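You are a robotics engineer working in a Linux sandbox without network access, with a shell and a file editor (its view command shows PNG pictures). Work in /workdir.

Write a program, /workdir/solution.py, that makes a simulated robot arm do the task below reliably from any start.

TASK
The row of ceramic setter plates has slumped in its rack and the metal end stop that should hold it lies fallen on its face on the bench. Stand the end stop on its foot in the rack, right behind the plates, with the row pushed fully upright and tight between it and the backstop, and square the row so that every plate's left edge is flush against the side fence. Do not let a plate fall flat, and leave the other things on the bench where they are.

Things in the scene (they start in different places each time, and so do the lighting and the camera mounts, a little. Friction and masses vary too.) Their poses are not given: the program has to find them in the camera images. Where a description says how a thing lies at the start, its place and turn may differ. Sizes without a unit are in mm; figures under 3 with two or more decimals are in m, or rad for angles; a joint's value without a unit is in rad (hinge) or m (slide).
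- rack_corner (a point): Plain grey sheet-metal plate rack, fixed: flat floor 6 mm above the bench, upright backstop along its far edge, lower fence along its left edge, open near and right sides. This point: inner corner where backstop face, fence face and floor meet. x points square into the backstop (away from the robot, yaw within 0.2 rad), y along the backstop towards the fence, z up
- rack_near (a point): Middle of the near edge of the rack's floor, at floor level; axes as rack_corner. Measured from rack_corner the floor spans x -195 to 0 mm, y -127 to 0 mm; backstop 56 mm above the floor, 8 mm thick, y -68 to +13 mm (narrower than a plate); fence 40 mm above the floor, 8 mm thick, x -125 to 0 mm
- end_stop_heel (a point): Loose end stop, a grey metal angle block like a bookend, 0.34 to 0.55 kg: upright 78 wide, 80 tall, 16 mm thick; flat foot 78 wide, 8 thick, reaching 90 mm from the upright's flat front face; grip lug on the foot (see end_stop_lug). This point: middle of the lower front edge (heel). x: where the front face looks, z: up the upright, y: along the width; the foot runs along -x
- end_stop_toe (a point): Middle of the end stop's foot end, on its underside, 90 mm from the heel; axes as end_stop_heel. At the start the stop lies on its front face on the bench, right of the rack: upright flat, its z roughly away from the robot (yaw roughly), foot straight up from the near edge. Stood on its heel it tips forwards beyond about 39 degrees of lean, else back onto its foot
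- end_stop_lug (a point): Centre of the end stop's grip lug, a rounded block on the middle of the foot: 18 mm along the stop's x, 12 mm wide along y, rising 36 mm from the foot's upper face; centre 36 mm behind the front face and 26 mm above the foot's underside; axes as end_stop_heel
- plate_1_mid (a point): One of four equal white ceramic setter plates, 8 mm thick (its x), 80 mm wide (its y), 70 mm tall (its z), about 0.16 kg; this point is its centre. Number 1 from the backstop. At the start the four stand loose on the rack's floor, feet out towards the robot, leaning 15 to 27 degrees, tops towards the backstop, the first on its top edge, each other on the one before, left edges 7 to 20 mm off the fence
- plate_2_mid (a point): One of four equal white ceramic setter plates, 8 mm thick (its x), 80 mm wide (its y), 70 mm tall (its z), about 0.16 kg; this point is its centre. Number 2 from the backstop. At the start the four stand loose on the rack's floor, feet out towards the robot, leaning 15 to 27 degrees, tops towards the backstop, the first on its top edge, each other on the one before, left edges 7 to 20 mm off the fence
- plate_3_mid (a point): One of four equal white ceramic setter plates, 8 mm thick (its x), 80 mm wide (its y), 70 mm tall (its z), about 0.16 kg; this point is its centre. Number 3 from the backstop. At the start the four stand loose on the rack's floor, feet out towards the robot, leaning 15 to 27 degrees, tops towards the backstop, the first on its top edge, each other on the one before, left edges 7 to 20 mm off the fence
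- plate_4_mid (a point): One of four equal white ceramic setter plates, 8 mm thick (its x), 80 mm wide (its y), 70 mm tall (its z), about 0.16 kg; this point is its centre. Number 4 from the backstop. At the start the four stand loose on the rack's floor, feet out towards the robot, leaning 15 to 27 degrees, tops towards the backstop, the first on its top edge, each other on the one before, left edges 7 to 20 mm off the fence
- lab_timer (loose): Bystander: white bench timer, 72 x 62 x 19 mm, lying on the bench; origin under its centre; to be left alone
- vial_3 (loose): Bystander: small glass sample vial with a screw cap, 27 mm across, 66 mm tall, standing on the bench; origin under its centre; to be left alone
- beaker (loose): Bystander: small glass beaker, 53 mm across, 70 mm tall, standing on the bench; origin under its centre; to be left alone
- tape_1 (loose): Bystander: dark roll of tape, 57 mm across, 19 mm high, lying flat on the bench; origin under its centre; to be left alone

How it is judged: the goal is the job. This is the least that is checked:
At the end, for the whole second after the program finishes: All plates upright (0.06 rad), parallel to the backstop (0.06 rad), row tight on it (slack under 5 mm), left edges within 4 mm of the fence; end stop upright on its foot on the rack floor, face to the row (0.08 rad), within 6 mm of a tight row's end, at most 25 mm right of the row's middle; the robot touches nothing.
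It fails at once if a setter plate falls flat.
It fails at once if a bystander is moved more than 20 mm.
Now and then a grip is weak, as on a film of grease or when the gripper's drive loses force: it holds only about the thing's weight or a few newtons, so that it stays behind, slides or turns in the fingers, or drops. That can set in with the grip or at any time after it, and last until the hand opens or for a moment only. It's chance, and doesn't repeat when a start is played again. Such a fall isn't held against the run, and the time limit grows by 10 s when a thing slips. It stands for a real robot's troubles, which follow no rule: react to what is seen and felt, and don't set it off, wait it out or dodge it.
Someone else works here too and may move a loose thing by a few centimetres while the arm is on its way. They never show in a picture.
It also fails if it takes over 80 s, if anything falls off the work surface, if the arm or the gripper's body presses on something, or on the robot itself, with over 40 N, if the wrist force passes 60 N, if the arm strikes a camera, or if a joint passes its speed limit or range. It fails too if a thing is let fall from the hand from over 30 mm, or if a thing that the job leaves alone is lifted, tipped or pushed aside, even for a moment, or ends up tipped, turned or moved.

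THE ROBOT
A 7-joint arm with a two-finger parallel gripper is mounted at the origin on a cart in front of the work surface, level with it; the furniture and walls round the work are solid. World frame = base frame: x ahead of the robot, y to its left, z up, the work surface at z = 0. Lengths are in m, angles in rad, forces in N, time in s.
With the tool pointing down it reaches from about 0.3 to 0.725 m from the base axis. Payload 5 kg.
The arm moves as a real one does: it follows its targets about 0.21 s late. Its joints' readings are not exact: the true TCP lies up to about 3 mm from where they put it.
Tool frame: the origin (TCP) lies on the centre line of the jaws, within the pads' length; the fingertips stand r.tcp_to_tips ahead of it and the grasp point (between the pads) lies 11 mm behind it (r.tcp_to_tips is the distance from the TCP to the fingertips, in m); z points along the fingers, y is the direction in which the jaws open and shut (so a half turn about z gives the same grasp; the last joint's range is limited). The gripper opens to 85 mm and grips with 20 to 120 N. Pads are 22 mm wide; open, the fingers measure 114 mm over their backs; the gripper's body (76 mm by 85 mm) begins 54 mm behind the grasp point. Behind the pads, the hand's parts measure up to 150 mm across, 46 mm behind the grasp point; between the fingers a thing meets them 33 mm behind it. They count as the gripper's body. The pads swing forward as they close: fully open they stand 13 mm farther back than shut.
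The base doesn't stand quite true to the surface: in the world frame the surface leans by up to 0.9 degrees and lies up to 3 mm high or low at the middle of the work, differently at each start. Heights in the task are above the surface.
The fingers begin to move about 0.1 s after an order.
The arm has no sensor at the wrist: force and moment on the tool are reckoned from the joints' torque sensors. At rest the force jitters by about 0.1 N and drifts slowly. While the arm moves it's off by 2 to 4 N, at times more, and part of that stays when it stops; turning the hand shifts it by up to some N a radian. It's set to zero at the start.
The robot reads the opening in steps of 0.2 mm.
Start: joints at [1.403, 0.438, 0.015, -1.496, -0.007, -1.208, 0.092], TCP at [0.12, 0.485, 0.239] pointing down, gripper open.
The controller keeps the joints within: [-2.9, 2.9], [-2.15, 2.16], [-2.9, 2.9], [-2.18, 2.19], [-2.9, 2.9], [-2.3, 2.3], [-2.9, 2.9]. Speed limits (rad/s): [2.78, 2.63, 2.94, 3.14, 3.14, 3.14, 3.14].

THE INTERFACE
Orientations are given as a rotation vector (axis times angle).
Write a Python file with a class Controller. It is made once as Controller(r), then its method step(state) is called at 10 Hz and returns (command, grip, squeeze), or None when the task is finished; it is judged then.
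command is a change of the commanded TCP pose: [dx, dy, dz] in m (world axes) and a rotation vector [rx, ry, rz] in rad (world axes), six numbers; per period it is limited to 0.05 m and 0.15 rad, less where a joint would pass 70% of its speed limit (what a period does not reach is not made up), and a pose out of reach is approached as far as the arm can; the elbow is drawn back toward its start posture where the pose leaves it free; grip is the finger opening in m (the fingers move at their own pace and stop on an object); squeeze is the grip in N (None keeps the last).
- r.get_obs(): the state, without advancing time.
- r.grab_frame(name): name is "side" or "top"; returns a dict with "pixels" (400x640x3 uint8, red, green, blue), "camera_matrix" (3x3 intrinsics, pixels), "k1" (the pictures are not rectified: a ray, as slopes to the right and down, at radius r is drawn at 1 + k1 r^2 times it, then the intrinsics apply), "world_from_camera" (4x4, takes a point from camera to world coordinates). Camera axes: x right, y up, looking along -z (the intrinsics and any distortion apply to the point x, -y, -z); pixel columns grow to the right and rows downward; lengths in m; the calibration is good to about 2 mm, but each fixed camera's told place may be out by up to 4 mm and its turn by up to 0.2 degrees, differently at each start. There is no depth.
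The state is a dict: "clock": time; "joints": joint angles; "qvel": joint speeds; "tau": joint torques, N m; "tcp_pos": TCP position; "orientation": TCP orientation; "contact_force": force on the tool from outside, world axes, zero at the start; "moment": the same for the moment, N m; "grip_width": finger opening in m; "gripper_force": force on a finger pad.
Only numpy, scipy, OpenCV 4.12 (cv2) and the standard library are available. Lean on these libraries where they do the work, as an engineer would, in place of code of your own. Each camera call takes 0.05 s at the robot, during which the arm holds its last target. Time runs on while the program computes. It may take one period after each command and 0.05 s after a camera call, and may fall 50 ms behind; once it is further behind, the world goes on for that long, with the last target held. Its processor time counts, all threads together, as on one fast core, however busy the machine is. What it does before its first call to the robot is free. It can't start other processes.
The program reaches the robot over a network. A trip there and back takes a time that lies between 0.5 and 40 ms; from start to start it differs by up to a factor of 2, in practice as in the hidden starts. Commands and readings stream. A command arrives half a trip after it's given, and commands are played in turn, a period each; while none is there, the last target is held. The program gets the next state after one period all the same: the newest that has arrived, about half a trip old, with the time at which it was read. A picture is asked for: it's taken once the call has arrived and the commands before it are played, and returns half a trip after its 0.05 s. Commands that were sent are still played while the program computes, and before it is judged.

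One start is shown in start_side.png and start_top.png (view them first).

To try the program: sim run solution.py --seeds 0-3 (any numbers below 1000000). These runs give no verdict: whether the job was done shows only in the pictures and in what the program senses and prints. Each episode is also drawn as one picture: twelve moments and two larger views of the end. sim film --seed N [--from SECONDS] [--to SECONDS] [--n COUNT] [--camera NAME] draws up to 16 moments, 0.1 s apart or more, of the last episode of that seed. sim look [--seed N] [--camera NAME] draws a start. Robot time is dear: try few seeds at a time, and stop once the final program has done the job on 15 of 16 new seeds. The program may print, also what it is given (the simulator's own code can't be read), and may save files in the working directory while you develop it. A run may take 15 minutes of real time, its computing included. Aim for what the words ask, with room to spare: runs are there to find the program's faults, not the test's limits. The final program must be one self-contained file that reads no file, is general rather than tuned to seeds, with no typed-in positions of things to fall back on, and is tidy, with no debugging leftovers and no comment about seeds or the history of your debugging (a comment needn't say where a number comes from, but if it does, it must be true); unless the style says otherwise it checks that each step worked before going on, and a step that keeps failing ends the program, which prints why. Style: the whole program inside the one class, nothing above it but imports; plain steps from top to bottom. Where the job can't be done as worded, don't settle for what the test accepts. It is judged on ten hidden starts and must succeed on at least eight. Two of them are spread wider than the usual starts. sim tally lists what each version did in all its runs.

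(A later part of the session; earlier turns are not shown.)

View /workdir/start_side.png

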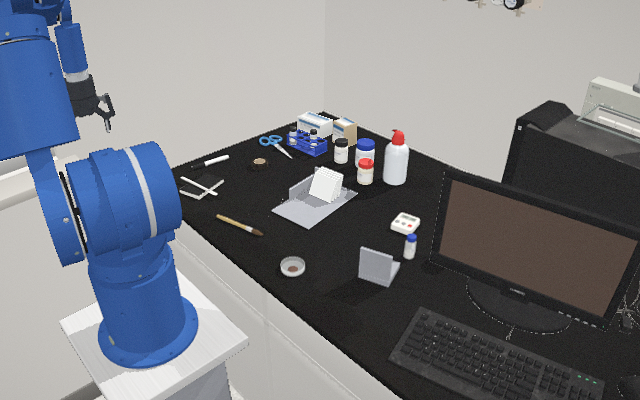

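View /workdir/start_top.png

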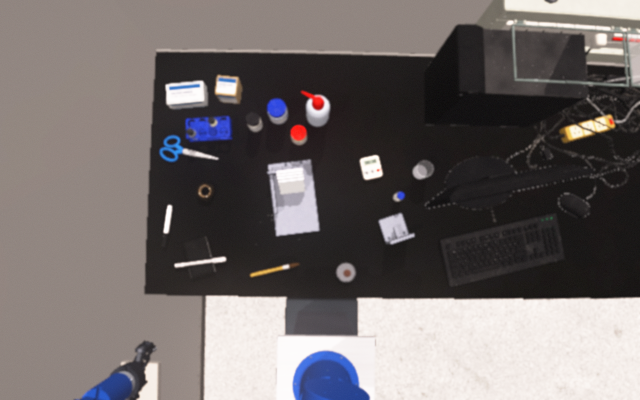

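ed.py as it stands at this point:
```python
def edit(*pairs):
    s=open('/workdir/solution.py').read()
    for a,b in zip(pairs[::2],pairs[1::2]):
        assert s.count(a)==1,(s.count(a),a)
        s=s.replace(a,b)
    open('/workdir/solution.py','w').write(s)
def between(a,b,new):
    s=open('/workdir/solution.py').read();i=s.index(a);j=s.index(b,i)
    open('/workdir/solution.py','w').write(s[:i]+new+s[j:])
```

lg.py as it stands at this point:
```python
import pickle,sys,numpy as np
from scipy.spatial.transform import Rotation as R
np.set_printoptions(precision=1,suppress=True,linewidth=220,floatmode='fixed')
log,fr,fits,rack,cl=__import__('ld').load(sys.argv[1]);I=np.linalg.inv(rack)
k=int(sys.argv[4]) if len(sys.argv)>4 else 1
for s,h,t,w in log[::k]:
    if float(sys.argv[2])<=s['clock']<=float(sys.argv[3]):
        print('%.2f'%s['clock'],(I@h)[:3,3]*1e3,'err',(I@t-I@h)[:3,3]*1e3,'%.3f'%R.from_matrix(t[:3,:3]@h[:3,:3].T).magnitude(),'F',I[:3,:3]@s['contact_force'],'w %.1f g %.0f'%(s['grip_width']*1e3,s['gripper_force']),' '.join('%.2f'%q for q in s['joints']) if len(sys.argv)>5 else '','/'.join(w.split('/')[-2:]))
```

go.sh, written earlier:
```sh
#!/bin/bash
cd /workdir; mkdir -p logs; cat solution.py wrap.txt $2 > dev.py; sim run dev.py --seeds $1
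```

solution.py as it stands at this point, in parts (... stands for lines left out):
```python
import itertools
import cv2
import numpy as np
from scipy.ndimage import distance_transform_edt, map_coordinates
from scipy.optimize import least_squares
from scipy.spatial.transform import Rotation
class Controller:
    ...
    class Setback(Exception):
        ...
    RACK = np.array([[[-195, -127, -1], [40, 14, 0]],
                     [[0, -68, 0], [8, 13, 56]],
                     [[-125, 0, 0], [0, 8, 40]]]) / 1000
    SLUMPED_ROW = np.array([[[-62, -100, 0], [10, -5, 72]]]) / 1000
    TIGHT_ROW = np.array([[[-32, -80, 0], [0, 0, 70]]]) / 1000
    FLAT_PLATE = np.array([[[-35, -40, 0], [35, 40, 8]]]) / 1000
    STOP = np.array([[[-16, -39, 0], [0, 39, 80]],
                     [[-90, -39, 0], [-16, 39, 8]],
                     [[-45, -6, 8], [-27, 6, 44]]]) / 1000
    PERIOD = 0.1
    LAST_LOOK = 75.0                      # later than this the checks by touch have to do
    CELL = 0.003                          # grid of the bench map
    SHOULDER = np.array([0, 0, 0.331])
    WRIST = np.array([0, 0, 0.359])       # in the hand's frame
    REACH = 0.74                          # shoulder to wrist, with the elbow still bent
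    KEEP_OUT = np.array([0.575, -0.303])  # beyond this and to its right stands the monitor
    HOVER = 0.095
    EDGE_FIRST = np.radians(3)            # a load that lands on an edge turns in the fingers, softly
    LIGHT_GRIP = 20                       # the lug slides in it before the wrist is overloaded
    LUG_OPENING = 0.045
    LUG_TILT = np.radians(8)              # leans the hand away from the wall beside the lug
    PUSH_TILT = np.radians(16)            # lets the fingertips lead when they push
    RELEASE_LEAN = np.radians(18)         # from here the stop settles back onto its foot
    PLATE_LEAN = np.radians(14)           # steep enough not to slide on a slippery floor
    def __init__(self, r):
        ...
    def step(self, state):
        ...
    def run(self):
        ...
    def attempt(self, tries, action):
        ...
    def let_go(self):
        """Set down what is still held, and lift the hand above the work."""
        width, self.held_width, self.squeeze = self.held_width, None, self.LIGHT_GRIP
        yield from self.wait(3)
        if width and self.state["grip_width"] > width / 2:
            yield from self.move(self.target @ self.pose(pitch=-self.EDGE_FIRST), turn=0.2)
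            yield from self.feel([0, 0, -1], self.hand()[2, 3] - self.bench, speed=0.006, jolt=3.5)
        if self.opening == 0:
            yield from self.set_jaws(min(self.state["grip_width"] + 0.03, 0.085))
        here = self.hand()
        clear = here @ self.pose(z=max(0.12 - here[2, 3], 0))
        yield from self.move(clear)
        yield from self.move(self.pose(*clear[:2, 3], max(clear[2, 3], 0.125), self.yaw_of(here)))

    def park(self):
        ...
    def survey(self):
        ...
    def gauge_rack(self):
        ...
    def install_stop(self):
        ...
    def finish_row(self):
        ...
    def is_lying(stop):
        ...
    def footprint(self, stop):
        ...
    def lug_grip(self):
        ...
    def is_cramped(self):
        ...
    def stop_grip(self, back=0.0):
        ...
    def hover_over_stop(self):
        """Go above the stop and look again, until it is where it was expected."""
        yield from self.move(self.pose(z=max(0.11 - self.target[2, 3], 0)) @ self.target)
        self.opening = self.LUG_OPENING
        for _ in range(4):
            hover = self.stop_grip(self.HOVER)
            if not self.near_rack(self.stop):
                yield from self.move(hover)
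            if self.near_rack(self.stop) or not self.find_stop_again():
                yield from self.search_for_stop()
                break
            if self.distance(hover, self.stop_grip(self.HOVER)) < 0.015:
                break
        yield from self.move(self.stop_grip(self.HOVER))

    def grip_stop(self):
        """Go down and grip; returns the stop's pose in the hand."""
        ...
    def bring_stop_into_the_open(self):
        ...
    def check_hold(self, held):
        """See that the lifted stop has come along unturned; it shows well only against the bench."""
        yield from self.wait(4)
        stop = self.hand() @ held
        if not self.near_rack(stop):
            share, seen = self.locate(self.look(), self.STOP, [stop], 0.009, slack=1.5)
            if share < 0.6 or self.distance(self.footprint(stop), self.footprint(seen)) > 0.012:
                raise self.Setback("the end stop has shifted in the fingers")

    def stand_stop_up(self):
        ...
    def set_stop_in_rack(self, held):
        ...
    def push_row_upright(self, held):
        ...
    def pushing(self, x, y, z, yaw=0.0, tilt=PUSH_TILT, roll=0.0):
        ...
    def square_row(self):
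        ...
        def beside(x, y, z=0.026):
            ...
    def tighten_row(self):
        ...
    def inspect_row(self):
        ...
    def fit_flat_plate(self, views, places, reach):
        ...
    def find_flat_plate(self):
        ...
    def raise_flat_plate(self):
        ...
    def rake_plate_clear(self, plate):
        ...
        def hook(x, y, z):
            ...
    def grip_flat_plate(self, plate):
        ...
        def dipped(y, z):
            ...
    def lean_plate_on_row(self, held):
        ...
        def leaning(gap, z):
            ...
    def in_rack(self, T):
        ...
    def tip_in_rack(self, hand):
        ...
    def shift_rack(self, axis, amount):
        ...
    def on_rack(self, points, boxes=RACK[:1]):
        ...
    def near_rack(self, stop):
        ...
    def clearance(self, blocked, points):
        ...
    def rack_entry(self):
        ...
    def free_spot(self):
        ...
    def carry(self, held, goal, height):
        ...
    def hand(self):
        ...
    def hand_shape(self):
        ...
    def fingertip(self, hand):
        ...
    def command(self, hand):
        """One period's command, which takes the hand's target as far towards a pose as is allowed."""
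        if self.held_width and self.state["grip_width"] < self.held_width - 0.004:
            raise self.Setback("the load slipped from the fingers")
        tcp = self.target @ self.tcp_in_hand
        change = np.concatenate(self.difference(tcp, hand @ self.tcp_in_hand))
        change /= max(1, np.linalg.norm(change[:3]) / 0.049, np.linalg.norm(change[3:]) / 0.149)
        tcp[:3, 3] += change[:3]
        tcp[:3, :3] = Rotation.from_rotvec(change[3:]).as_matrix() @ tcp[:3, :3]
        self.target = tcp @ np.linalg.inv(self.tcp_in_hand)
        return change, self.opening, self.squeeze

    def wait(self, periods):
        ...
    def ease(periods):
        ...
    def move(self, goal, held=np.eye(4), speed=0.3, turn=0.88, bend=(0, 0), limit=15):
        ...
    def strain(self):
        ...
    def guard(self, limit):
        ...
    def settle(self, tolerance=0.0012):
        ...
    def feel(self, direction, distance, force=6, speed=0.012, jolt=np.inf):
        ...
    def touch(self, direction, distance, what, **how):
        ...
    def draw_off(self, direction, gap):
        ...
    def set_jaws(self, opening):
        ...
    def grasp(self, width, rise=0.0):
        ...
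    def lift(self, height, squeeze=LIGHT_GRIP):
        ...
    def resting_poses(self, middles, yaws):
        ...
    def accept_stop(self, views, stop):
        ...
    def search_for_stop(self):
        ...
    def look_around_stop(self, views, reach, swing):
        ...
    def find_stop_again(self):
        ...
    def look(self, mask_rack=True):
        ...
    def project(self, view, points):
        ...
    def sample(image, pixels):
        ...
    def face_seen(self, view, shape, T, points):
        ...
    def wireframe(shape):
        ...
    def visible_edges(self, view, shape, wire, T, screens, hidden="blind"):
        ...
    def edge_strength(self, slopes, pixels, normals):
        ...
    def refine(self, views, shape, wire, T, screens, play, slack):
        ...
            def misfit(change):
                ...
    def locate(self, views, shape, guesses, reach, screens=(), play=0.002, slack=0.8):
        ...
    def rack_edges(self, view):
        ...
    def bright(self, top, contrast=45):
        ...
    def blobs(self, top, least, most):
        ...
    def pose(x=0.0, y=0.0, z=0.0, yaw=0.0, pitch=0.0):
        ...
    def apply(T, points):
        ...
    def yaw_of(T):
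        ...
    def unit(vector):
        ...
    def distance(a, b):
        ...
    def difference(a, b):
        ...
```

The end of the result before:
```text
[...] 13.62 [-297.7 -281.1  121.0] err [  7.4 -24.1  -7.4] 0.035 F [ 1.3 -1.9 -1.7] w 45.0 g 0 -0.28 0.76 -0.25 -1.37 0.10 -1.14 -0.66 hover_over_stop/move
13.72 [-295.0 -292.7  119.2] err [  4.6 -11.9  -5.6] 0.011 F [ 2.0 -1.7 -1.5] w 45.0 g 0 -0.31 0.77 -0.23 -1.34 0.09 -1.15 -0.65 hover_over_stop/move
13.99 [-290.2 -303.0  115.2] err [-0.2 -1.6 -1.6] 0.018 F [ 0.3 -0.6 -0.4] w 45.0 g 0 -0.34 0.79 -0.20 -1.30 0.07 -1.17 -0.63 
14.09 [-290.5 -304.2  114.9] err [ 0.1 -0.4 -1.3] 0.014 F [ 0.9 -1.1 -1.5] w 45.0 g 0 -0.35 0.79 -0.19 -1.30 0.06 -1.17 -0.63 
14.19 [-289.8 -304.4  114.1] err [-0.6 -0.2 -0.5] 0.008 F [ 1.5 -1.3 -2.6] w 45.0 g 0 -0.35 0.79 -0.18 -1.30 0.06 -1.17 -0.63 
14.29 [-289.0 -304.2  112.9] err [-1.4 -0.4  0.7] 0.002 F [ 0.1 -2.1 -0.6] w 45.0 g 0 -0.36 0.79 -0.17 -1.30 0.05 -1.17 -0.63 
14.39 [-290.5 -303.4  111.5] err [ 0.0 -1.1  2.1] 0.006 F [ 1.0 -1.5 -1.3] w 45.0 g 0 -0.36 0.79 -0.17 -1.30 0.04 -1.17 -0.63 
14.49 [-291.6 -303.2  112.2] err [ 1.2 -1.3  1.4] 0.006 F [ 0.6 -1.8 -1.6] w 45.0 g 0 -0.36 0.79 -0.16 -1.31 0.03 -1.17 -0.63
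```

```bash
cd /workdir && python3 - <<'E'
from ed import *
edit('''max(clear[2, 3], 0.125), self.yaw_of(here)))
''','''max(clear[2, 3], 0.125), self.yaw_of(here)), turn=0.55)
        yield from self.settle(0.005)
''','''                break
        yield from self.move(self.stop_grip(self.HOVER))
''','''                break
        yield from self.move(self.stop_grip(self.HOVER))
        yield from self.settle(0.005)
''')
E
./go.sh 405 | tee o.txt | cut -c1-170; T=$(grep -o 'logs/[0-9.]*[0-9]' o.txt | head -1 | cut -d/ -f2); python3 lg.py $T 22 32 1 q | cut -c1-170
```

```text
seed 405: ran (71.97 s, 0.84 s of it while the program computed)
  peaks (forces smoothed over 0.04 s; joint_speed as a share of its limit): {'wrist_N': 31.98, 'joint_speed': 0.63}
  printed:
      0.1   see STOP 0.83 [ 403.2 -303.3    0. ] yaw 0.11 lying rack [-334.4 -303.4   -6. ] -0.041
      0.1   see FLAT_PLATE 0.82 [594.8 -28.3   5.9] yaw 0.16  rack [-104.5  -59.6   -0.1] 0.012
    logs/0.43162.pkl
      6.8 feel [1.  0.1 0. ] after 16.9 tip [-120.1    4.    28. ] F [-0.3 -0.9  0.1  2.2  7.5 11.4]
      6.8 shift x 4.9
     12.3 feel [ 0  0 -1] after 9.0 tip [-41.3 -50.    3.9] F [ 0.  -0.2  0.   5.9 13.8 19.5]
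     12.3 shift z -2.0
     15.8   see FLAT_PLATE 0.79 [539.2 -65.9   4. ] yaw 0.16  rack [-170.   -88.6   -0. ] 0.010
     21.9 feel [ 0  0 -1] None tip [-162.1  -78.5    1.5] F [ 0.8 -0.1  0.3  0.1  0.3  0.1]
     27.3 feel [ 0  0 -1] after 2.9 tip [-22.7 -58.   37.5] F [ 2.4  1.4  2.2  2.5 17.9 27.9]
     29.0   see FLAT_PLATE 0.43 [549.1 -39.2   4. ] yaw 0.06  rack [-156.2  -63.7    0. ] -0.088
     30.3   see STOP 0.86 [ 408.1 -302.4   -2. ] yaw 0.12 lying rack [-334.4 -303.2   -6. ] -0.031
     33.2   see STOP 0.89 [ 406.5 -311.6   25.7] yaw 0.12 lying rack [-337.3 -312.1   21.7] -0.023
     37.1 feel [ 0  0 -1] after 4.9 tip [-211.3 -231.    45.4] F [ 0.2  0.  -0.3  4.2 10.6 15.5]
     39.9   see STOP 0.86 [ 536.2 -209.6   -1.9] yaw 0.53  rack [-194.  -230.3   -5.9] 0.382
     43.0   see STOP 0.92 [ 538.2 -215.7   26.3] yaw 0.54  rack [-192.9 -236.7   22.3] 0.394
     47.5 feel [ 0  0 -1] after 7.0 tip [-112.1  -53.    25.1] F [-0.1 -0.5  0.   0.9  5.6  5.4]
     51.5 feel [-0.1  1.   0. ] after 21.5 tip [-73.1 -31.5  26.1] F [-0.8 -0.5 -0.1  0.2  6.3 11.2]
     51.5 shift y 7.5
     53.9 feel [1.  0.1 0. ] after 13.9 tip [-59.2 -41.5  26.1] F [ 1.5  5.1  7.2 12.7 16.3 20.2]
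     59.0 feel [-0.1  1.   0. ] after 5.9 tip [-25.  -78.1  26. ] F [-0.5  4.5  8.3 10.5 13.6 15.6]
     62.0 feel [-0.1  1.   0. ] after 6.0 tip [ -7. -78.  26.] F [ 0.8  4.8  6.9 11.1 14.9 16.6]
     67.2 feel [1.  0.1 0. ] after 5.5 tip [-47.5 -40.   27. ] F [-0.2  0.   0.7  3.1  8.4  9.7]
     70.6   see STOP 0.78 [668.1   8.6   4.1] yaw 0.15  rack [-31.5 -41.4   0.1] -0.002
     70.6   see TIGHT_ROW 0.86 [695.6  54.3   4. ] yaw 0.13  rack [ 2.5 -0.2  0. ] -0.016
    Done: the row is upright, tight and square, with the end stop behind it.
    maxF 30 at 27.4 raise_flat_plate/lean_plate_on_row/set_jaws/wait
    0.43162 q4 -2.05..-0.57 q6 -1.91..0.28 q7 -2.50..0.18
seed 405 drawn, picture: /workdir/pics/film_124_405.png
1 run
22.07 [-178.9  -85.9   -2.2] err [ 0.4 -0.3 -0.7] 0.000 F [ 0.2 -1.8 -1.9] w 85.0 g 0 -0.07 1.29 0.31 -0.70 -0.33 -1.79 -0.02 grip_flat_plate/grasp
22.18 [-178.9  -85.8   -2.4] err [ 0.4 -0.3 -0.5] 0.000 F [-0.4 -1.1 -0.9] w 85.0 g 0 -0.07 1.29 0.31 -0.70 -0.33 -1.79 -0.02 set_jaws/wait
22.27 [-178.9  -86.0   -2.3] err [ 0.4 -0.2 -0.6] 0.000 F [ 2.0  1.5 19.6] w 78.9 g 21 -0.07 1.29 0.31 -0.70 -0.33 -1.79 -0.02 set_jaws/wait
22.38 [-178.9  -86.0   -2.3] err [ 0.4 -0.2 -0.6] 0.000 F [ 1.5  1.4 18.1] w 78.9 g 21 -0.07 1.29 0.31 -0.70 -0.33 -1.79 -0.02 set_jaws/wait
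22.48 [-178.9  -86.0   -2.3] err [ 0.3 -0.2  2.9] 0.000 F [ 1.2  1.3 18.2] w 78.9 g 21 -0.07 1.29 0.31 -0.70 -0.33 -1.79 -0.02 lift/move
22.57 [-178.9  -86.0   -2.2] err [ 0.3 -0.2  9.9] 0.000 F [ 1.2  1.3 18.2] w 78.9 g 21 -0.07 1.29 0.31 -0.70 -0.33 -1.79 -0.02 lift/move
22.68 [-178.9  -86.0   -2.3] err [ 0.4 -0.2 13.4] 0.000 F [ 1.2  1.3 18.2] w 78.9 g 21 -0.07 1.29 0.31 -0.70 -0.33 -1.79 -0.02 lift/move
22.77 [-178.9  -86.0   -2.2] err [ 1.0 -0.1 13.5] 0.005 F [-0.0  1.0 14.5] w 78.9 g 20 -0.07 1.29 0.31 -0.70 -0.33 -1.79 -0.02 lean_plate_on_row/move
22.88 [-178.2  -86.2   -0.3] err [ 2.1  0.3 12.0] 0.019 F [ 2.9 -3.0 -4.3] w 75.4 g 71 -0.07 1.29 0.31 -0.70 -0.33 -1.80 -0.02 lean_plate_on_row/move
22.98 [-177.1  -86.4    2.7] err [3.9 1.0 9.7] 0.041 F [ 1.5 -1.5 -3.4] w 75.4 g 71 -0.07 1.28 0.31 -0.70 -0.33 -1.80 -0.02 lean_plate_on_row/move
23.07 [-178.3  -84.1    7.2] err [ 9.2 -0.8  6.1] 0.077 F [ 0.4 -1.0 -4.2] w 75.4 g 71 -0.07 1.27 0.31 -0.71 -0.32 -1.80 -0.02 lean_plate_on_row/move
23.18 [-175.6  -81.6    9.0] err [11.5 -2.6  5.5] 0.103 F [ 3.0 -1.1 -4.8] w 75.4 g 71 -0.07 1.25 0.30 -0.74 -0.31 -1.77 -0.02 lean_plate_on_row/move
23.27 [-172.5  -82.2   10.8] err [14.4 -1.1  5.1] 0.130 F [ 0.4 -2.0 -3.8] w 75.4 g 71 -0.07 1.23 0.29 -0.77 -0.30 -1.73 -0.02 lean_plate_on_row/move
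23.38 [-168.6  -82.4   11.9] err [17.1 -0.1  5.6] 0.156 F [ 1.5 -2.2 -5.8] w 75.4 g 71 -0.07 1.20 0.27 -0.82 -0.28 -1.68 -0.02 lean_plate_on_row/move
23.48 [-163.6  -81.6   12.8] err [19.4  0.2  6.4] 0.181 F [ 1.5 -0.6 -4.3] w 75.4 g 71 -0.07 1.16 0.26 -0.87 -0.27 -1.62 -0.02 lean_plate_on_row/move
23.57 [-157.8  -80.8   14.0] err [21.4  0.6  7.0] 0.202 F [ 1.8 -0.7 -3.5] w 75.4 g 71 -0.07 1.12 0.24 -0.94 -0.25 -1.54 -0.02 lean_plate_on_row/move
23.68 [-151.3  -80.6   15.6] err [23.0  1.6  7.3] 0.220 F [ 1.0  0.1 -4.0] w 75.4 g 71 -0.07 1.08 0.22 -1.01 -0.22 -1.45 -0.02 lean_plate_on_row/move
23.77 [-144.2  -80.7   17.4] err [24.2  2.9  7.5] 0.234 F [ 1.9 -1.6 -2.5] w 75.4 g 71 -0.07 1.03 0.20 -1.08 -0.20 -1.35 -0.02 lean_plate_on_row/move
23.88 [-136.8  -81.0   19.3] err [25.1  4.5  7.5] 0.245 F [-0.9 -1.4 -3.0] w 75.4 g 71 -0.07 0.98 0.18 -1.16 -0.18 -1.25 -0.03 lean_plate_on_row/move
23.98 [-128.8  -80.2   21.2] err [25.4  5.0  7.4] 0.252 F [ 1.0 -1.6 -2.4] w 75.4 g 71 -0.07 0.94 0.16 -1.24 -0.16 -1.13 -0.04 lean_plate_on_row/move
24.07 [-120.5  -78.6   23.2] err [25.1  4.7  7.1] 0.255 F [ 0.2 -2.8 -3.9] w 75.4 g 71 -0.07 0.89 0.14 -1.32 -0.13 -1.02 -0.05 lean_plate_on_row/move
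24.18 [-112.1  -77.1   25.2] err [24.4  4.4  6.8] 0.254 F [ 0.5 -2.4 -3.0] w 75.4 g 71 -0.06 0.85 0.12 -1.40 -0.11 -0.89 -0.07 lean_plate_on_row/move
24.27 [-103.9  -75.6   27.0] err [23.5  4.1  6.2] 0.249 F [ 1.4 -1.2 -2.8] w 75.4 g 71 -0.06 0.81 0.10 -1.48 -0.08 -0.77 -0.08 lean_plate_on_row/move
24.38 [-95.9 -74.1  28.9] err [22.2  3.8  5.6] 0.240 F [ 1.4 -1.4 -2.8] w 75.4 g 71 -0.06 0.78 0.09 -1.56 -0.06 -0.64 -0.10 lean_plate_on_row/move
24.48 [-88.2 -72.0  30.5] err [20.7  2.8  5.0] 0.228 F [ 3.1 -2.6 -2.4] w 75.4 g 71 -0.06 0.76 0.08 -1.63 -0.03 -0.51 -0.13 lean_plate_on_row/move
24.57 [-80.8 -68.9  32.0] err [18.8  0.6  4.3] 0.212 F [ 2.7 -1.5 -3.2] w 75.4 g 71 -0.06 0.74 0.08 -1.69 -0.00 -0.39 -0.16 lean_plate_on_row/move
24.68 [-75.5 -71.1  33.7] err [18.2  3.6  3.3] 0.194 F [ 1.6 -1.8 -2.4] w 75.4 g 71 -0.07 0.72 0.08 -1.76 0.03 -0.27 -0.19 lean_plate_on_row/move
24.77 [-70.1 -71.8  34.8] err [16.8  5.0  2.6] 0.172 F [ 1.3 -2.6 -2.9] w 75.4 g 71 -0.09 0.71 0.10 -1.81 0.05 -0.16 -0.22 lean_plate_on_row/move
24.88 [-64.5 -70.1  35.5] err [14.4  3.8  2.3] 0.147 F [ 1.4 -2.1 -3.4] w 75.4 g 71 -0.11 0.71 0.13 -1.86 0.08 -0.06 -0.26 lean_plate_on_row/move
24.98 [-59.8 -68.8  36.1] err [11.9  3.0  1.9] 0.120 F [ 1.3 -1.1 -4.0] w 75.4 g 71 -0.14 0.71 0.17 -1.91 0.09 0.03 -0.28 lean_plate_on_row/move
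25.07 [-55.9 -68.5  37.0] err [9.4 2.9 1.1] 0.091 F [ 0.7 -2.1 -2.1] w 75.4 g 71 -0.17 0.71 0.20 -1.95 0.10 0.11 -0.30 lean_plate_on_row/move
25.18 [-52.3 -68.5  39.1] err [ 6.3  3.0 -0.9] 0.058 F [ 0.3 -2.1 -3.8] w 75.4 g 71 -0.19 0.71 0.23 -1.98 0.10 0.18 -0.32 lean_plate_on_row/move
25.27 [-49.3 -68.7  41.5] err [ 3.3  3.1 -3.4] 0.029 F [ 2.2 -1.4 -4.4] w 75.4 g 71 -0.21 0.71 0.25 -2.00 0.10 0.22 -0.33 lean_plate_on_row/settle
25.38 [-47.3 -68.9  43.5] err [ 1.3  3.4 -5.3] 0.011 F [ 1.4 -2.9 -2.9] w 75.4 g 71 -0.22 0.71 0.26 -2.01 0.10 0.25 -0.33 lean_plate_on_row/settle
25.48 [-45.8 -68.3  43.5] err [-0.2  2.7 -5.3] 0.004 F [ 0.9 -1.8 -2.8] w 75.4 g 71 -0.23 0.71 0.27 -2.02 0.10 0.27 -0.34 lean_plate_on_row/settle
25.57 [-45.5 -66.8  41.5] err [-0.5  1.3 -3.3] 0.003 F [ 3.2 -2.5 -3.1] w 75.4 g 71 -0.23 0.71 0.27 -2.02 0.10 0.28 -0.34 lean_plate_on_row/settle
25.68 [-45.9 -65.8  39.6] err [ 0.6  0.3 -1.7] 0.001 F [ 2.2 -1.2 -3.0] w 75.4 g 71 -0.23 0.72 0.28 -2.02 0.10 0.28 -0.34 lean_plate_on_row/move
25.77 [-45.9 -65.3  39.0] err [ 2.7 -0.2 -1.8] 0.001 F [ 1.5 -0.8 -2.6] w 75.4 g 71 -0.23 0.72 0.28 -2.02 0.10 0.28 -0.34 lean_plate_on_row/move
25.88 [-45.9 -65.2  38.7] err [ 5.7 -0.3 -2.5] 0.001 F [ 1.9 -1.0 -2.6] w 75.4 g 71 -0.23 0.72 0.28 -2.02 0.10 0.28 -0.34 lean_plate_on_row/move
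25.98 [-46.5 -65.1  37.6] err [ 9.6 -0.4 -2.5] 0.001 F [ 1.2 -0.7 -4.0] w 75.4 g 71 -0.23 0.72 0.28 -2.02 0.11 0.28 -0.35 lean_plate_on_row/move
26.07 [-45.3 -65.5  36.5] err [11.4 -0.0 -2.4] 0.002 F [ 0.6 -1.4 -3.1] w 75.4 g 71 -0.23 0.72 0.28 -2.02 0.11 0.28 -0.35 lean_plate_on_row/move
26.18 [-39.7 -67.1  37.4] err [ 7.9  1.6 -4.0] 0.007 F [ 2.5 -1.8 -2.0] w 75.4 g 71 -0.23 0.73 0.28 -2.00 0.11 0.28 -0.35 lean_plate_on_row/move
26.27 [-35.8 -65.9  36.3] err [ 4.8  0.4 -3.2] 0.007 F [ 1.6 -2.8 -2.7] w 75.4 g 71 -0.23 0.74 0.28 -1.99 0.11 0.28 -0.35 lean_plate_on_row/move
26.38 [-33.0 -63.2  34.9] err [ 2.0 -2.3 -1.8] 0.006 F [ 1.2 -1.6 -3.0] w 75.4 g 72 -0.22 0.74 0.28 -1.98 0.12 0.27 -0.35 feel/wait
26.48 [-32.1 -63.0  33.7] err [ 1.1 -2.5 -0.5] 0.004 F [-3.7 -0.4 -1.4] w 75.4 g 73 -0.22 0.74 0.27 -1.97 0.12 0.27 -0.35 feel/wait
26.57 [-31.8 -64.2  33.3] err [ 0.8 -1.3 -0.8] 0.002 F [-3.4 -0.5 -1.3] w 75.4 g 73 -0.22 0.75 0.27 -1.97 0.12 0.26 -0.36 feel/feel
26.68 [-31.6 -64.5  33.3] err [ 0.6 -1.1 -1.5] 0.001 F [-5.9 -0.9 -0.3] w 75.4 g 73 -0.22 0.75 0.27 -1.97 0.12 0.26 -0.36 feel/feel
26.77 [-31.5 -64.5  33.1] err [ 0.5 -1.0 -2.0] 0.001 F [-6.4 -1.2  0.1] w 75.4 g 74 -0.22 0.75 0.27 -1.97 0.12 0.26 -0.36 feel/feel
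26.88 [-31.7 -64.5  32.4] err [ 0.7 -1.0 -2.1] 0.001 F [-5.4 -1.0 -0.9] w 75.4 g 73 -0.22 0.75 0.27 -1.97 0.12 0.26 -0.36 feel/feel
26.98 [-31.9 -64.5  31.6] err [ 0.9 -1.0 -1.9] 0.002 F [-5.5 -0.8 -0.1] w 75.4 g 73 -0.22 0.75 0.27 -1.97 0.12 0.26 -0.36 feel/feel
27.07 [-32.2 -64.5  30.7] err [ 1.2 -1.0 -1.7] 0.003 F [-3.8 -0.3  0.2] w 75.4 g 73 -0.22 0.75 0.27 -1.97 0.12 0.26 -0.36 feel/feel
27.18 [-32.1 -64.5  30.2] err [ 1.1 -1.0  0.0] 0.003 F [-11.4   0.6  15.6] w 75.4 g 75 -0.22 0.75 0.27 -1.97 0.12 0.26 -0.36 feel/feel
27.27 [-32.0 -64.5  30.0] err [ 1.0 -1.0  0.2] 0.003 F [-15.4   1.8  25.6] w 75.4 g 78 -0.22 0.75 0.27 -1.97 0.12 0.26 -0.36 set_jaws/wait
27.38 [-32.0 -64.6  30.0] err [ 1.0 -0.9  0.2] 0.003 F [-15.3   3.4  26.1] w 75.4 g 78 -0.22 0.75 0.27 -1.97 0.12 0.26 -0.37 set_jaws/wait
27.48 [-32.1 -64.6  29.9] err [ 1.1 -0.9  0.4] 0.004 F [ 0.3 -0.7 -0.9] w 84.6 g 0 -0.22 0.75 0.27 -1.97 0.13 0.26 -0.37 set_jaws/wait
27.57 [-32.1 -64.7  29.8] err [-0.7 -0.8  2.4] 0.004 F [-0.0 -1.1 -0.8] w 85.0 g 0 -0.22 0.75 0.27 -1.97 0.13 0.26 -0.37 lean_plate_on_row/move
27.68 [-32.2 -64.7  29.8] err [-5.4 -0.8  8.0] 0.004 F [-0.2 -1.0 -0.6] w 85.0 g 0 -0.22 0.75 0.27 -1.97 0.13 0.26 -0.37 lean_plate_on_row/move
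27.77 [-32.2 -65.0  29.8] err [-11.9  -0.5  15.5] 0.004 F [-0.0 -1.2 -0.4] w 85.0 g 0 -0.22 0.75 0.27 -1.97 0.13 0.26 -0.37 lean_plate_on_row/move
27.88 [-33.5 -65.4  30.1] err [-17.2  -0.1  22.8] 0.004 F [ 2.2 -2.7 -1.5] w 85.0 g 0 -0.22 0.75 0.27 -1.97 0.13 0.26 -0.37 lean_plate_on_row/move
27.98 [-39.1 -64.7  33.9] err [-16.4  -0.8  24.5] 0.006 F [ 1.6 -0.8 -1.4] w 85.0 g 0 -0.23 0.73 0.28 -1.99 0.13 0.26 -0.37 lean_plate_on_row/move
28.07 [-44.5 -65.1  43.3] err [-12.7  -0.4  17.1] 0.002 F [ 2.0 -1.4 -1.7] w 85.0 g 0 -0.23 0.71 0.28 -2.01 0.13 0.26 -0.36 lean_plate_on_row/move
28.18 [-48.2 -66.5  54.0] err [-10.9   0.1   8.5] 0.023 F [ 2.4 -1.5 -1.3] w 85.0 g 0 -0.24 0.68 0.29 -2.03 0.13 0.26 -0.36 lean_plate_on_row/move
28.27 [-51.2 -67.3  60.9] err [-13.4  -1.4   7.4] 0.075 F [ 2.3 -2.8 -0.2] w 85.0 g 0 -0.25 0.66 0.29 -2.05 0.13 0.26 -0.36 lean_plate_on_row/move
28.38 [-55.7 -65.5  61.4] err [-16.9  -6.8  15.7] 0.132 F [ 1.7 -2.0 -1.6] w 85.0 g 0 -0.25 0.65 0.29 -2.05 0.13 0.24 -0.36 lean_plate_on_row/move
28.48 [-63.6 -62.1  59.2] err [-18.5 -14.4  28.3] 0.180 F [ 0.5 -1.7 -1.8] w 85.0 g 0 -0.24 0.64 0.29 -2.04 0.13 0.19 -0.35 lean_plate_on_row/move
28.57 [-69.6 -64.4  62.9] err [-22.0 -16.3  34.9] 0.216 F [ 1.1 -1.8 -3.5] w 85.0 g 0 -0.22 0.62 0.25 -2.00 0.13 0.09 -0.35 lean_plate_on_row/move
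28.68 [-75.7 -69.7  71.7] err [-24.0 -14.6  34.9] 0.225 F [ 1.4 -1.4 -2.0] w 85.0 g 0 -0.18 0.61 0.19 -1.94 0.13 -0.05 -0.33 lean_plate_on_row/move
28.77 [-82.9 -74.0  82.3] err [-22.2 -12.7  30.1] 0.202 F [ 2.0 -2.5 -1.1] w 85.0 g 0 -0.13 0.59 0.13 -1.87 0.12 -0.20 -0.30 lean_plate_on_row/move
28.88 [-90.1 -77.4  92.8] err [-16.9 -10.1  21.6] 0.148 F [ 1.4 -1.6 -1.5] w 85.0 g 0 -0.10 0.59 0.09 -1.79 0.10 -0.35 -0.27 lean_plate_on_row/move
28.98 [-96.3 -80.0 101.9] err [-13.8 -11.3  12.6] 0.094 F [ 1.7 -1.4 -1.3] w 85.0 g 0 -0.09 0.59 0.07 -1.73 0.08 -0.47 -0.25 hover_over_stop/move
29.19 [-104.0  -84.0  113.3] err [-15.3 -18.6   1.1] 0.050 F [ 1.1 -2.2 -0.6] w 85.0 g 0 -0.08 0.59 0.05 -1.67 0.05 -0.60 -0.22 hover_over_stop/move
29.29 [-107.4  -85.7  114.6] err [-26.4 -34.8  -0.3] 0.069 F [ 2.2 -1.7 -3.1] w 73.9 g 0 -0.08 0.59 0.05 -1.66 0.05 -0.62 -0.22 hover_over_stop/move
29.39 [-111.9  -89.3  115.8] err [-41.0 -54.5  -1.5] 0.098 F [ 1.7 -0.6 -1.5] w 59.7 g 0 -0.08 0.59 0.05 -1.65 0.05 -0.64 -0.23 hover_over_stop/move
29.49 [-120.4 -100.3  116.6] err [-54.5 -70.7  -2.4] 0.127 F [ 2.8 -1.1 -1.5] w 45.7 g 0 -0.10 0.59 0.05 -1.64 0.05 -0.67 -0.25 hover_over_stop/move
29.59 [-134.0 -118.2  117.0] err [-64.6 -82.0  -3.0] 0.150 F [ 1.1 -0.2 -1.0] w 45.0 g 0 -0.13 0.59 0.05 -1.63 0.04 -0.72 -0.27 hover_over_stop/move
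29.69 [-151.5 -140.9  117.0] err [-70.8 -88.4  -3.0] 0.163 F [ 3.1 -1.3 -1.0] w 45.0 g 0 -0.18 0.59 0.05 -1.61 0.03 -0.77 -0.31 hover_over_stop/move
29.79 [-171.5 -166.9  116.9] err [-72.9 -89.6  -3.1] 0.167 F [ 1.7 -1.1 -1.4] w 45.0 g 0 -0.23 0.60 0.05 -1.58 0.02 -0.83 -0.34 hover_over_stop/move
29.89 [-193.6 -195.4  116.9] err [-69.8 -84.4  -3.1] 0.160 F [ 2.5 -2.1 -0.8] w 45.0 g 0 -0.28 0.62 0.04 -1.55 0.01 -0.90 -0.38 hover_over_stop/move
29.99 [-216.2 -224.2  116.7] err [-61.8 -73.5  -3.1] 0.141 F [ 0.3 -1.4 -0.9] w 45.0 g 0 -0.33 0.64 0.04 -1.51 -0.02 -0.96 -0.41 hover_over_stop/move
30.09 [-237.6 -250.8  116.4] err [-49.6 -58.2  -2.8] 0.114 F [ 1.3 -1.1 -2.0] w 45.0 g 0 -0.37 0.66 0.04 -1.48 -0.04 -1.02 -0.44 hover_over_stop/move
30.19 [-256.2 -273.6  116.0] err [-34.0 -39.2  -2.4] 0.079 F [ 1.2 -1.6 -2.9] w 45.0 g 0 -0.41 0.68 0.03 -1.44 -0.06 -1.07 -0.46 hover_over_stop/move
30.29 [-270.9 -291.2  115.5] err [-19.3 -20.9  -2.0] 0.046 F [ 0.1 -1.4 -1.8] w 45.0 g 0 -0.44 0.70 0.03 -1.41 -0.08 -1.11 -0.48 hover_over_stop/move
30.57 [-287.7 -309.6  114.5] err [-2.5 -2.5 -0.9] 0.011 F [ 0.3 -2.2 -2.6] w 45.0 g 0 -0.47 0.73 0.03 -1.38 -0.10 -1.15 -0.50 hover_over_stop/settle
30.67 [-288.6 -310.5  114.6] err [-1.9 -1.6 -3.3] 0.006 F [ 1.8 -1.5 -2.3] w 45.0 g 0 -0.47 0.73 0.03 -1.38 -0.10 -1.15 -0.51 grip_stop/move
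30.77 [-289.2 -311.1  114.7] err [ -2.2  -1.0 -10.2] 0.003 F [ 1.7 -1.1 -1.8] w 45.0 g 0 -0.47 0.73 0.03 -1.38 -0.10 -1.15 -0.51 grip_stop/move
30.87 [-289.8 -311.8  114.7] err [ -3.1  -0.2 -20.5] 0.003 F [ 1.2 -0.9 -2.3] w 45.0 g 0 -0.47 0.73 0.03 -1.38 -0.10 -1.15 -0.51 grip_stop/move
30.97 [-290.5 -312.4  112.8] err [ -4.2   0.4 -31.7] 0.002 F [ 0.9 -1.2 -1.2] w 45.0 g 0 -0.47 0.73 0.03 -1.38 -0.10 -1.15 -0.51 grip_stop/move
31.07 [-290.0 -313.1  105.6] err [ -6.8   1.2 -39.1] 0.004 F [ 2.2 -1.6 -1.2] w 45.0 g 0 -0.47 0.74 0.03 -1.39 -0.11 -1.13 -0.51 grip_stop/move
31.17 [-291.9 -311.6   94.2] err [ -6.9  -0.2 -42.2] 0.002 F [ 1.5 -0.8 -0.6] w 45.0 g 0 -0.47 0.75 0.03 -1.40 -0.11 -1.11 -0.51 grip_stop/move
31.27 [-293.5 -310.6   80.9] err [ -7.2  -1.2 -42.0] 0.004 F [ 1.0 -0.6 -0.8] w 45.0 g 0 -0.47 0.76 0.03 -1.42 -0.11 -1.08 -0.51 grip_stop/move
31.37 [-295.9 -310.7   67.1] err [ -6.2  -1.0 -38.7] 0.004 F [ 0.9 -2.1 -1.8] w 45.0 g 0 -0.47 0.78 0.03 -1.44 -0.11 -1.05 -0.51 grip_stop/move
31.47 [-298.3 -310.7   53.4] err [ -4.8  -1.0 -31.6] 0.004 F [ 2.1 -2.5 -1.6] w 45.0 g 0 -0.47 0.80 0.03 -1.45 -0.11 -1.01 -0.51 grip_stop/move
31.57 [-300.2 -310.6   40.8] err [ -3.2  -1.1 -21.3] 0.005 F [ 1.3 -1.3 -2.8] w 45.0 g 0 -0.48 0.82 0.02 -1.46 -0.11 -0.98 -0.51 grip_stop/move
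31.67 [-301.9 -310.6   30.9] err [ -1.5  -1.1 -11.4] 0.003 F [ 2.8 -2.4 -1.9] w 45.0 g 0 -0.48 0.83 0.02 -1.47 -0.11 -0.96 -0.51 grip_stop/settle
31.77 [-303.0 -310.8   24.6] err [-0.3 -0.9 -5.1] 0.003 F [ 0.5 -1.4 -1.4] w 45.0 g 0 -0.48 0.84 0.02 -1.48 -0.11 -0.95 -0.51 grip_stop/settle
31.87 [-303.2 -311.1   21.8] err [-0.2 -0.6  0.7] 0.001 F [ 1.0 -1.4 -0.5] w 45.0 g 0 -0.48 0.84 0.02 -1.48 -0.11 -0.94 -0.51 grip_stop/grasp
31.97 [-302.9 -311.4   21.2] err [-0.5 -0.3  1.3] 0.001 F [ 1.8 -2.5 -0.4] w 45.0 g 0 -0.48 0.84 0.02 -1.48 -0.11 -0.94 -0.51 set_jaws/wait
```

```bash
cd /workdir && python3 - <<'E'
from ed import *
edit('''self.state["grip_width"] < self.held_width - 0.004:''','''self.state["grip_width"] < 0.9 * self.held_width - 0.003:  # the pads give a little''',
'[stop], 0.009, slack=1.5)','[stop], 0.012, slack=1.5)','self.footprint(seen)) > 0.012:','self.footprint(seen)) > 0.015:')
E
cat > pk.txt <<'E'
    def settle(s,tolerance=0.0012):
        if tolerance==0.002: raise s.Setback('injected')
        t=s.state['clock'];yield from super().settle(tolerance)
        s.P('settle took %.1f'%(s.state['clock']-t),'gap %.1f'%(1e3*s.distance(s.hand(),s.target)))
    def stand_stop_up(s):
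        held=yield from s.grip_stop();yield from s.lift(.02);yield from s.check_hold(held);s.P('gripped');yield None
E
./go.sh 405 pk.txt | tee o.txt | cut -c1-170; T=$(grep -o 'logs/[0-9.]*[0-9]' o.txt | head -1 | cut -d/ -f2); python3 lg.py $T 27.5 31 1 q | cut -c1-170
```

```text
seed 405: ran (42.15 s, 0.75 s of it while the program computed)
  peaks (forces smoothed over 0.04 s; joint_speed as a share of its limit): {'wrist_N': 24.23, 'joint_speed': 0.69}
  printed:
      0.1   see STOP 0.83 [ 403.2 -303.3    0. ] yaw 0.11 lying rack [-334.4 -303.4   -6. ] -0.041
      0.1   see FLAT_PLATE 0.82 [594.9 -28.3   5.9] yaw 0.16  rack [-104.4  -59.6   -0.1] 0.010
    logs/0.43162.pkl
      6.7 feel [1.  0.1 0. ] after 16.9 tip [-120.1    4.    28. ] F [ 0.  -0.8  0.1  2.2  7.2 11.2]
      6.7 shift x 4.9
     12.2 feel [ 0  0 -1] after 9.0 tip [-41.2 -50.    3.9] F [-0.4 -0.5 -0.2  6.2 13.7 19.5]
     12.2 shift z -2.0
     15.7   see FLAT_PLATE 0.73 [539.1 -65.9   4. ] yaw 0.17  rack [-170.   -88.6   -0. ] 0.018
     18.9 settle took 0.1 gap 1.0
     20.1 settle took 0.5 gap 0.8
     21.9 feel [ 0  0 -1] None tip [-162.2  -78.4    1.5] F [ 0.6  0.   0.2 -0.2  0.5  0.3]
     22.1 settle took 0.2 gap 0.8
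    25.2 s, raise_flat_plate: injected.
     27.6 feel [ 0  0 -1] after 7.4 tip [-38.1 -58.   38.4] F [-0.2  0.  -0.5 -0.   4.  10. ]
     32.1 settle took 2.1 gap 1.8
     34.5   see FLAT_PLATE 0.09 [619.2  -0.3   4. ] yaw 0.31  rack [-81.2 -35.5   0. ] 0.160
     37.7   see STOP 0.86 [ 407.9 -302.8   -2. ] yaw 0.13 lying rack [-334.6 -303.6   -6. ] -0.021
     38.1 settle took 0.2 gap 2.2
     39.4 settle took 0.3 gap 2.5
     40.7   see STOP 0.89 [ 409.5 -308.1   20.6] yaw 0.14 lying rack [-333.8 -309.1   16.6] -0.011
     40.7 gripped
    maxF 22 at 12.4 raise_flat_plate/rake_plate_clear/draw_off
    0.43162 q4 -2.18..-0.57 q6 -1.91..0.60 q7 -0.66..0.79
seed 405 drawn, picture: /workdir/pics/film_125_405.png
1 run
27.55 [-45.8 -55.9  30.8] err [-0.2 -2.1  0.0] 0.003 F [ 0.3 -1.2  1.0] w 75.4 g 72 -0.26 0.75 0.32 -2.07 0.07 0.41 -0.34 feel/feel
27.65 [-45.9 -57.1  30.6] err [-0.1 -0.9  0.2] 0.002 F [ 0.2 -0.4  6.9] w 75.4 g 72 -0.26 0.75 0.31 -2.07 0.07 0.42 -0.34 set_jaws/wait
27.75 [-45.8 -57.2  30.6] err [-0.2 -0.8  0.2] 0.002 F [ 0.0 -0.6  6.6] w 75.4 g 72 -0.26 0.75 0.31 -2.07 0.07 0.42 -0.34 set_jaws/wait
27.85 [-46.0 -57.3  30.5] err [-0.0 -0.7  0.3] 0.002 F [ 0.7 -2.1  0.1] w 84.6 g 0 -0.26 0.75 0.31 -2.07 0.07 0.42 -0.34 set_jaws/wait
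27.95 [-46.2 -57.6  30.4] err [-2.8 -0.4  3.4] 0.002 F [ 1.6 -2.1 -1.0] w 85.0 g 0 -0.26 0.75 0.31 -2.07 0.07 0.42 -0.34 let_go/move
28.05 [-46.3 -57.7  30.4] err [-11.0  -0.2  11.9] 0.002 F [ 1.3 -1.6 -1.1] w 85.0 g 0 -0.26 0.75 0.31 -2.07 0.07 0.42 -0.34 let_go/move
28.15 [-46.2 -57.5  30.5] err [-23.0  -0.3  24.0] 0.002 F [ 2.2 -1.2 -0.7] w 85.0 g 0 -0.26 0.75 0.31 -2.08 0.07 0.42 -0.34 let_go/move
28.25 [-50.6 -56.2  32.5] err [-31.9  -1.6  35.6] 0.003 F [ 2.8 -0.8 -2.0] w 85.0 g 0 -0.26 0.74 0.31 -2.09 0.07 0.42 -0.33 let_go/move
28.35 [-59.6 -55.3  40.6] err [-34.9  -2.3  39.8] 0.006 F [ 0.3 -1.7 -1.8] w 85.0 g 0 -0.27 0.71 0.31 -2.12 0.05 0.42 -0.31 let_go/move
28.45 [-66.0 -53.8  52.8] err [-36.7  -3.8  36.1] 0.012 F [ 0.0 -1.6 -0.8] w 85.0 g 0 -0.25 0.69 0.27 -2.15 -0.02 0.42 -0.22 let_go/move
28.55 [-72.0 -60.3  64.0] err [-33.7   2.7  27.9] 0.017 F [ 2.4 -1.2 -1.4] w 85.0 g 0 -0.16 0.68 0.15 -2.16 -0.14 0.46 -0.07 let_go/move
28.65 [-80.1 -67.5  74.5] err [-25.6   9.9  17.8] 0.034 F [ 1.6 -0.7 -2.1] w 85.0 g 0 -0.04 0.70 -0.02 -2.17 -0.28 0.52 0.12 let_go/move
28.75 [-89.5 -71.0  80.0] err [-16.2  13.5  13.3] 0.057 F [ 1.2 -2.3  0.3] w 85.0 g 0 0.07 0.73 -0.18 -2.18 -0.39 0.58 0.27 let_go/move
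28.85 [-95.7 -68.9  80.7] err [-10.0  11.4  14.3] 0.086 F [ 1.1 -0.9  0.4] w 85.0 g 0 0.13 0.75 -0.26 -2.18 -0.46 0.60 0.35 let_go/move
28.95 [-98.2 -61.9  79.6] err [-7.5  4.3 17.8] 0.127 F [ 2.2  0.2 -0.7] w 85.0 g 0 0.15 0.75 -0.29 -2.18 -0.51 0.60 0.41 let_go/move
29.05 [-102.4  -60.0   75.5] err [-3.3  2.4 24.6] 0.159 F [ 0.6 -1.1 -1.8] w 85.0 g 0 0.15 0.74 -0.29 -2.17 -0.57 0.54 0.46 let_go/move
29.15 [-104.3  -60.9   76.0] err [-1.4  3.3 27.1] 0.192 F [ 2.0 -3.6 -0.2] w 85.0 g 0 0.13 0.71 -0.27 -2.14 -0.65 0.45 0.54 let_go/move
29.25 [-106.2  -58.2   75.6] err [ 0.5  0.6 30.8] 0.214 F [ 1.3  0.2 -1.5] w 85.0 g 0 0.06 0.66 -0.19 -2.13 -0.79 0.32 0.64 let_go/move
29.35 [-106.2  -54.3   75.3] err [ 0.5 -3.3 34.4] 0.246 F [ 0.1 -1.5  0.3] w 85.0 g 0 -0.05 0.61 -0.04 -2.12 -0.91 0.19 0.72 let_go/move
29.45 [-102.8  -52.1   74.8] err [-2.9 -5.5 38.0] 0.288 F [ 1.4 -0.9 -0.6] w 85.0 g 0 -0.19 0.57 0.15 -2.12 -0.98 0.06 0.77 let_go/move
29.55 [-102.5  -51.8   70.8] err [-3.2 -5.8 44.7] 0.317 F [ 1.1 -2.0 -0.2] w 85.0 g 0 -0.33 0.55 0.35 -2.13 -1.01 -0.08 0.79 let_go/move
29.65 [-105.2  -53.4   66.8] err [-0.5 -4.1 51.0] 0.322 F [ 1.9 -2.3 -2.4] w 85.0 g 0 -0.47 0.55 0.55 -2.12 -0.99 -0.23 0.77 let_go/move
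29.75 [-101.6  -56.0   71.6] err [-4.1 -1.6 48.0] 0.318 F [ 1.3 -0.7 -1.7] w 85.0 g 0 -0.56 0.56 0.72 -2.08 -0.91 -0.39 0.70 let_go/move
29.85 [-96.5 -58.2  77.7] err [-9.2  0.7 43.0] 0.296 F [ 1.3 -0.4 -0.9] w 85.0 g 0 -0.61 0.57 0.82 -2.02 -0.83 -0.54 0.63 let_go/move
29.95 [-96.5 -59.5  79.9] err [-9.2  1.9 41.1] 0.250 F [ 2.6 -2.1 -0.3] w 85.0 g 0 -0.62 0.60 0.86 -1.94 -0.76 -0.65 0.57 let_go/move
30.05 [-98.5 -61.4  80.7] err [-7.2  3.8 40.3] 0.203 F [ 1.5 -2.7 -0.9] w 85.0 g 0 -0.61 0.62 0.87 -1.88 -0.71 -0.74 0.52 settle/settle
30.15 [-97.6 -56.6  82.4] err [-8.1 -1.0 38.6] 0.175 F [ 0.2 -1.5 -0.2] w 85.0 g 0 -0.59 0.63 0.87 -1.84 -0.67 -0.79 0.48 settle/settle
30.25 [-97.6 -52.7  83.3] err [-8.1 -4.9 37.7] 0.159 F [ 1.3 -1.4 -1.8] w 85.0 g 0 -0.57 0.63 0.85 -1.81 -0.64 -0.82 0.45 settle/settle
30.35 [-99.3 -53.0  82.5] err [-6.4 -4.5 38.5] 0.148 F [-0.1 -1.6 -2.2] w 85.0 g 0 -0.54 0.64 0.82 -1.79 -0.62 -0.83 0.43 settle/settle
30.45 [-100.4  -53.7   81.4] err [-5.3 -3.9 39.6] 0.143 F [ 1.7 -1.7 -2.2] w 85.0 g 0 -0.52 0.64 0.79 -1.78 -0.60 -0.83 0.41 settle/settle
30.55 [-101.2  -52.9   80.5] err [-4.5 -4.6 40.5] 0.138 F [ 1.4 -2.0 -1.7] w 85.0 g 0 -0.50 0.64 0.77 -1.77 -0.58 -0.83 0.39 settle/settle
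30.65 [-102.2  -52.3   79.9] err [-3.5 -5.3 41.1] 0.133 F [ 1.9 -1.8 -2.1] w 85.0 g 0 -0.48 0.64 0.74 -1.76 -0.56 -0.83 0.37 settle/settle
30.75 [-101.8  -51.8   79.6] err [-3.9 -5.8 41.4] 0.134 F [ 1.5 -0.9 -2.1] w 85.0 g 0 -0.47 0.64 0.72 -1.75 -0.54 -0.82 0.35 settle/settle
30.85 [-101.2  -51.7   79.4] err [-0.1 -0.2  1.3] 0.004 F [ 1.7 -0.9 -2.6] w 85.0 g 0 -0.45 0.64 0.69 -1.74 -0.52 -0.81 0.34 settle/move
30.95 [-100.8  -51.5   79.3] err [-0.9 -0.9  5.0] 0.017 F [ 0.7 -1.5 -3.1] w 85.0 g 0 -0.43 0.64 0.67 -1.73 -0.50 -0.81 0.32 settle/move
```

```bash
cd /workdir && python3 - <<'E'
from ed import *
between('        here = self.hand()\n        clear','        yield from self.settle(0.005)','''        clear = self.hand() @ self.pose(z=0.03)
        clear[2, 3] = max(clear[2, 3], 0.125)
        yield from self.move(clear)
        yield from self.move(self.pose(*clear[:3, 3], self.yaw_of(clear)), turn=0.55)
''')
E
sed -n 95,115p solution.py
./go.sh 405 pk.txt | tee o.txt | cut -c1-170 | tail -14;head -2 o.txt
```

```text
                    raise

    def let_go(self):
        """Set down what is still held, and lift the hand above the work."""
        width, self.held_width, self.squeeze = self.held_width, None, self.LIGHT_GRIP
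        yield from self.wait(3)
        if width and self.state["grip_width"] > width / 2:
            yield from self.move(self.target @ self.pose(pitch=-self.EDGE_FIRST), turn=0.2)
            yield from self.feel([0, 0, -1], self.hand()[2, 3] - self.bench, speed=0.006, jolt=3.5)
        if self.opening == 0:
            yield from self.set_jaws(min(self.state["grip_width"] + 0.03, 0.085))
        clear = self.hand() @ self.pose(z=0.03)
        clear[2, 3] = max(clear[2, 3], 0.125)
        yield from self.move(clear)
        yield from self.move(self.pose(*clear[:3, 3], self.yaw_of(clear)), turn=0.55)
        yield from self.settle(0.005)

    def park(self):
        """Take the arm, and its shadow, out of the cameras' way."""
        yield from self.move(self.home)

     50.4   see STOP 0.85 [ 407.7 -303.3   -1.8] yaw 0.13 lying rack [-334.9 -304.    -5.7] -0.016
     50.8 settle took 0.2 gap 0.8
     52.0 settle took 0.2 gap 2.7
    53.0 s, install_stop: the load slipped from the fingers.
     55.1 settle took 0.3 gap 3.6
     55.4   see STOP 0.81 [ 410.2 -310.5   -1.8] yaw 0.15 lying rack [-333.5 -311.6   -5.7] 0.004
     56.0 settle took 0.2 gap 4.3
     57.2 settle took 0.2 gap 2.4
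     58.5   see STOP 0.89 [ 410.6 -317.9   21.5] yaw 0.16 lying rack [-334.2 -318.9   17.5] 0.014
     58.5 gripped
    maxF 23 at 37.0 raise_flat_plate/lean_plate_on_row/lift/move
    0.43162 q4 -2.14..-0.53 q6 -2.02..0.42 q7 -0.69..0.21
seed 405 drawn, picture: /workdir/pics/film_126_405.png
1 run
seed 405: ran (59.88 s, 0.86 s of it while the program computed)
  peaks (forces smoothed over 0.04 s; joint_speed as a share of its limit): {'wrist_N': 27.01, 'joint_speed': 0.52}
```

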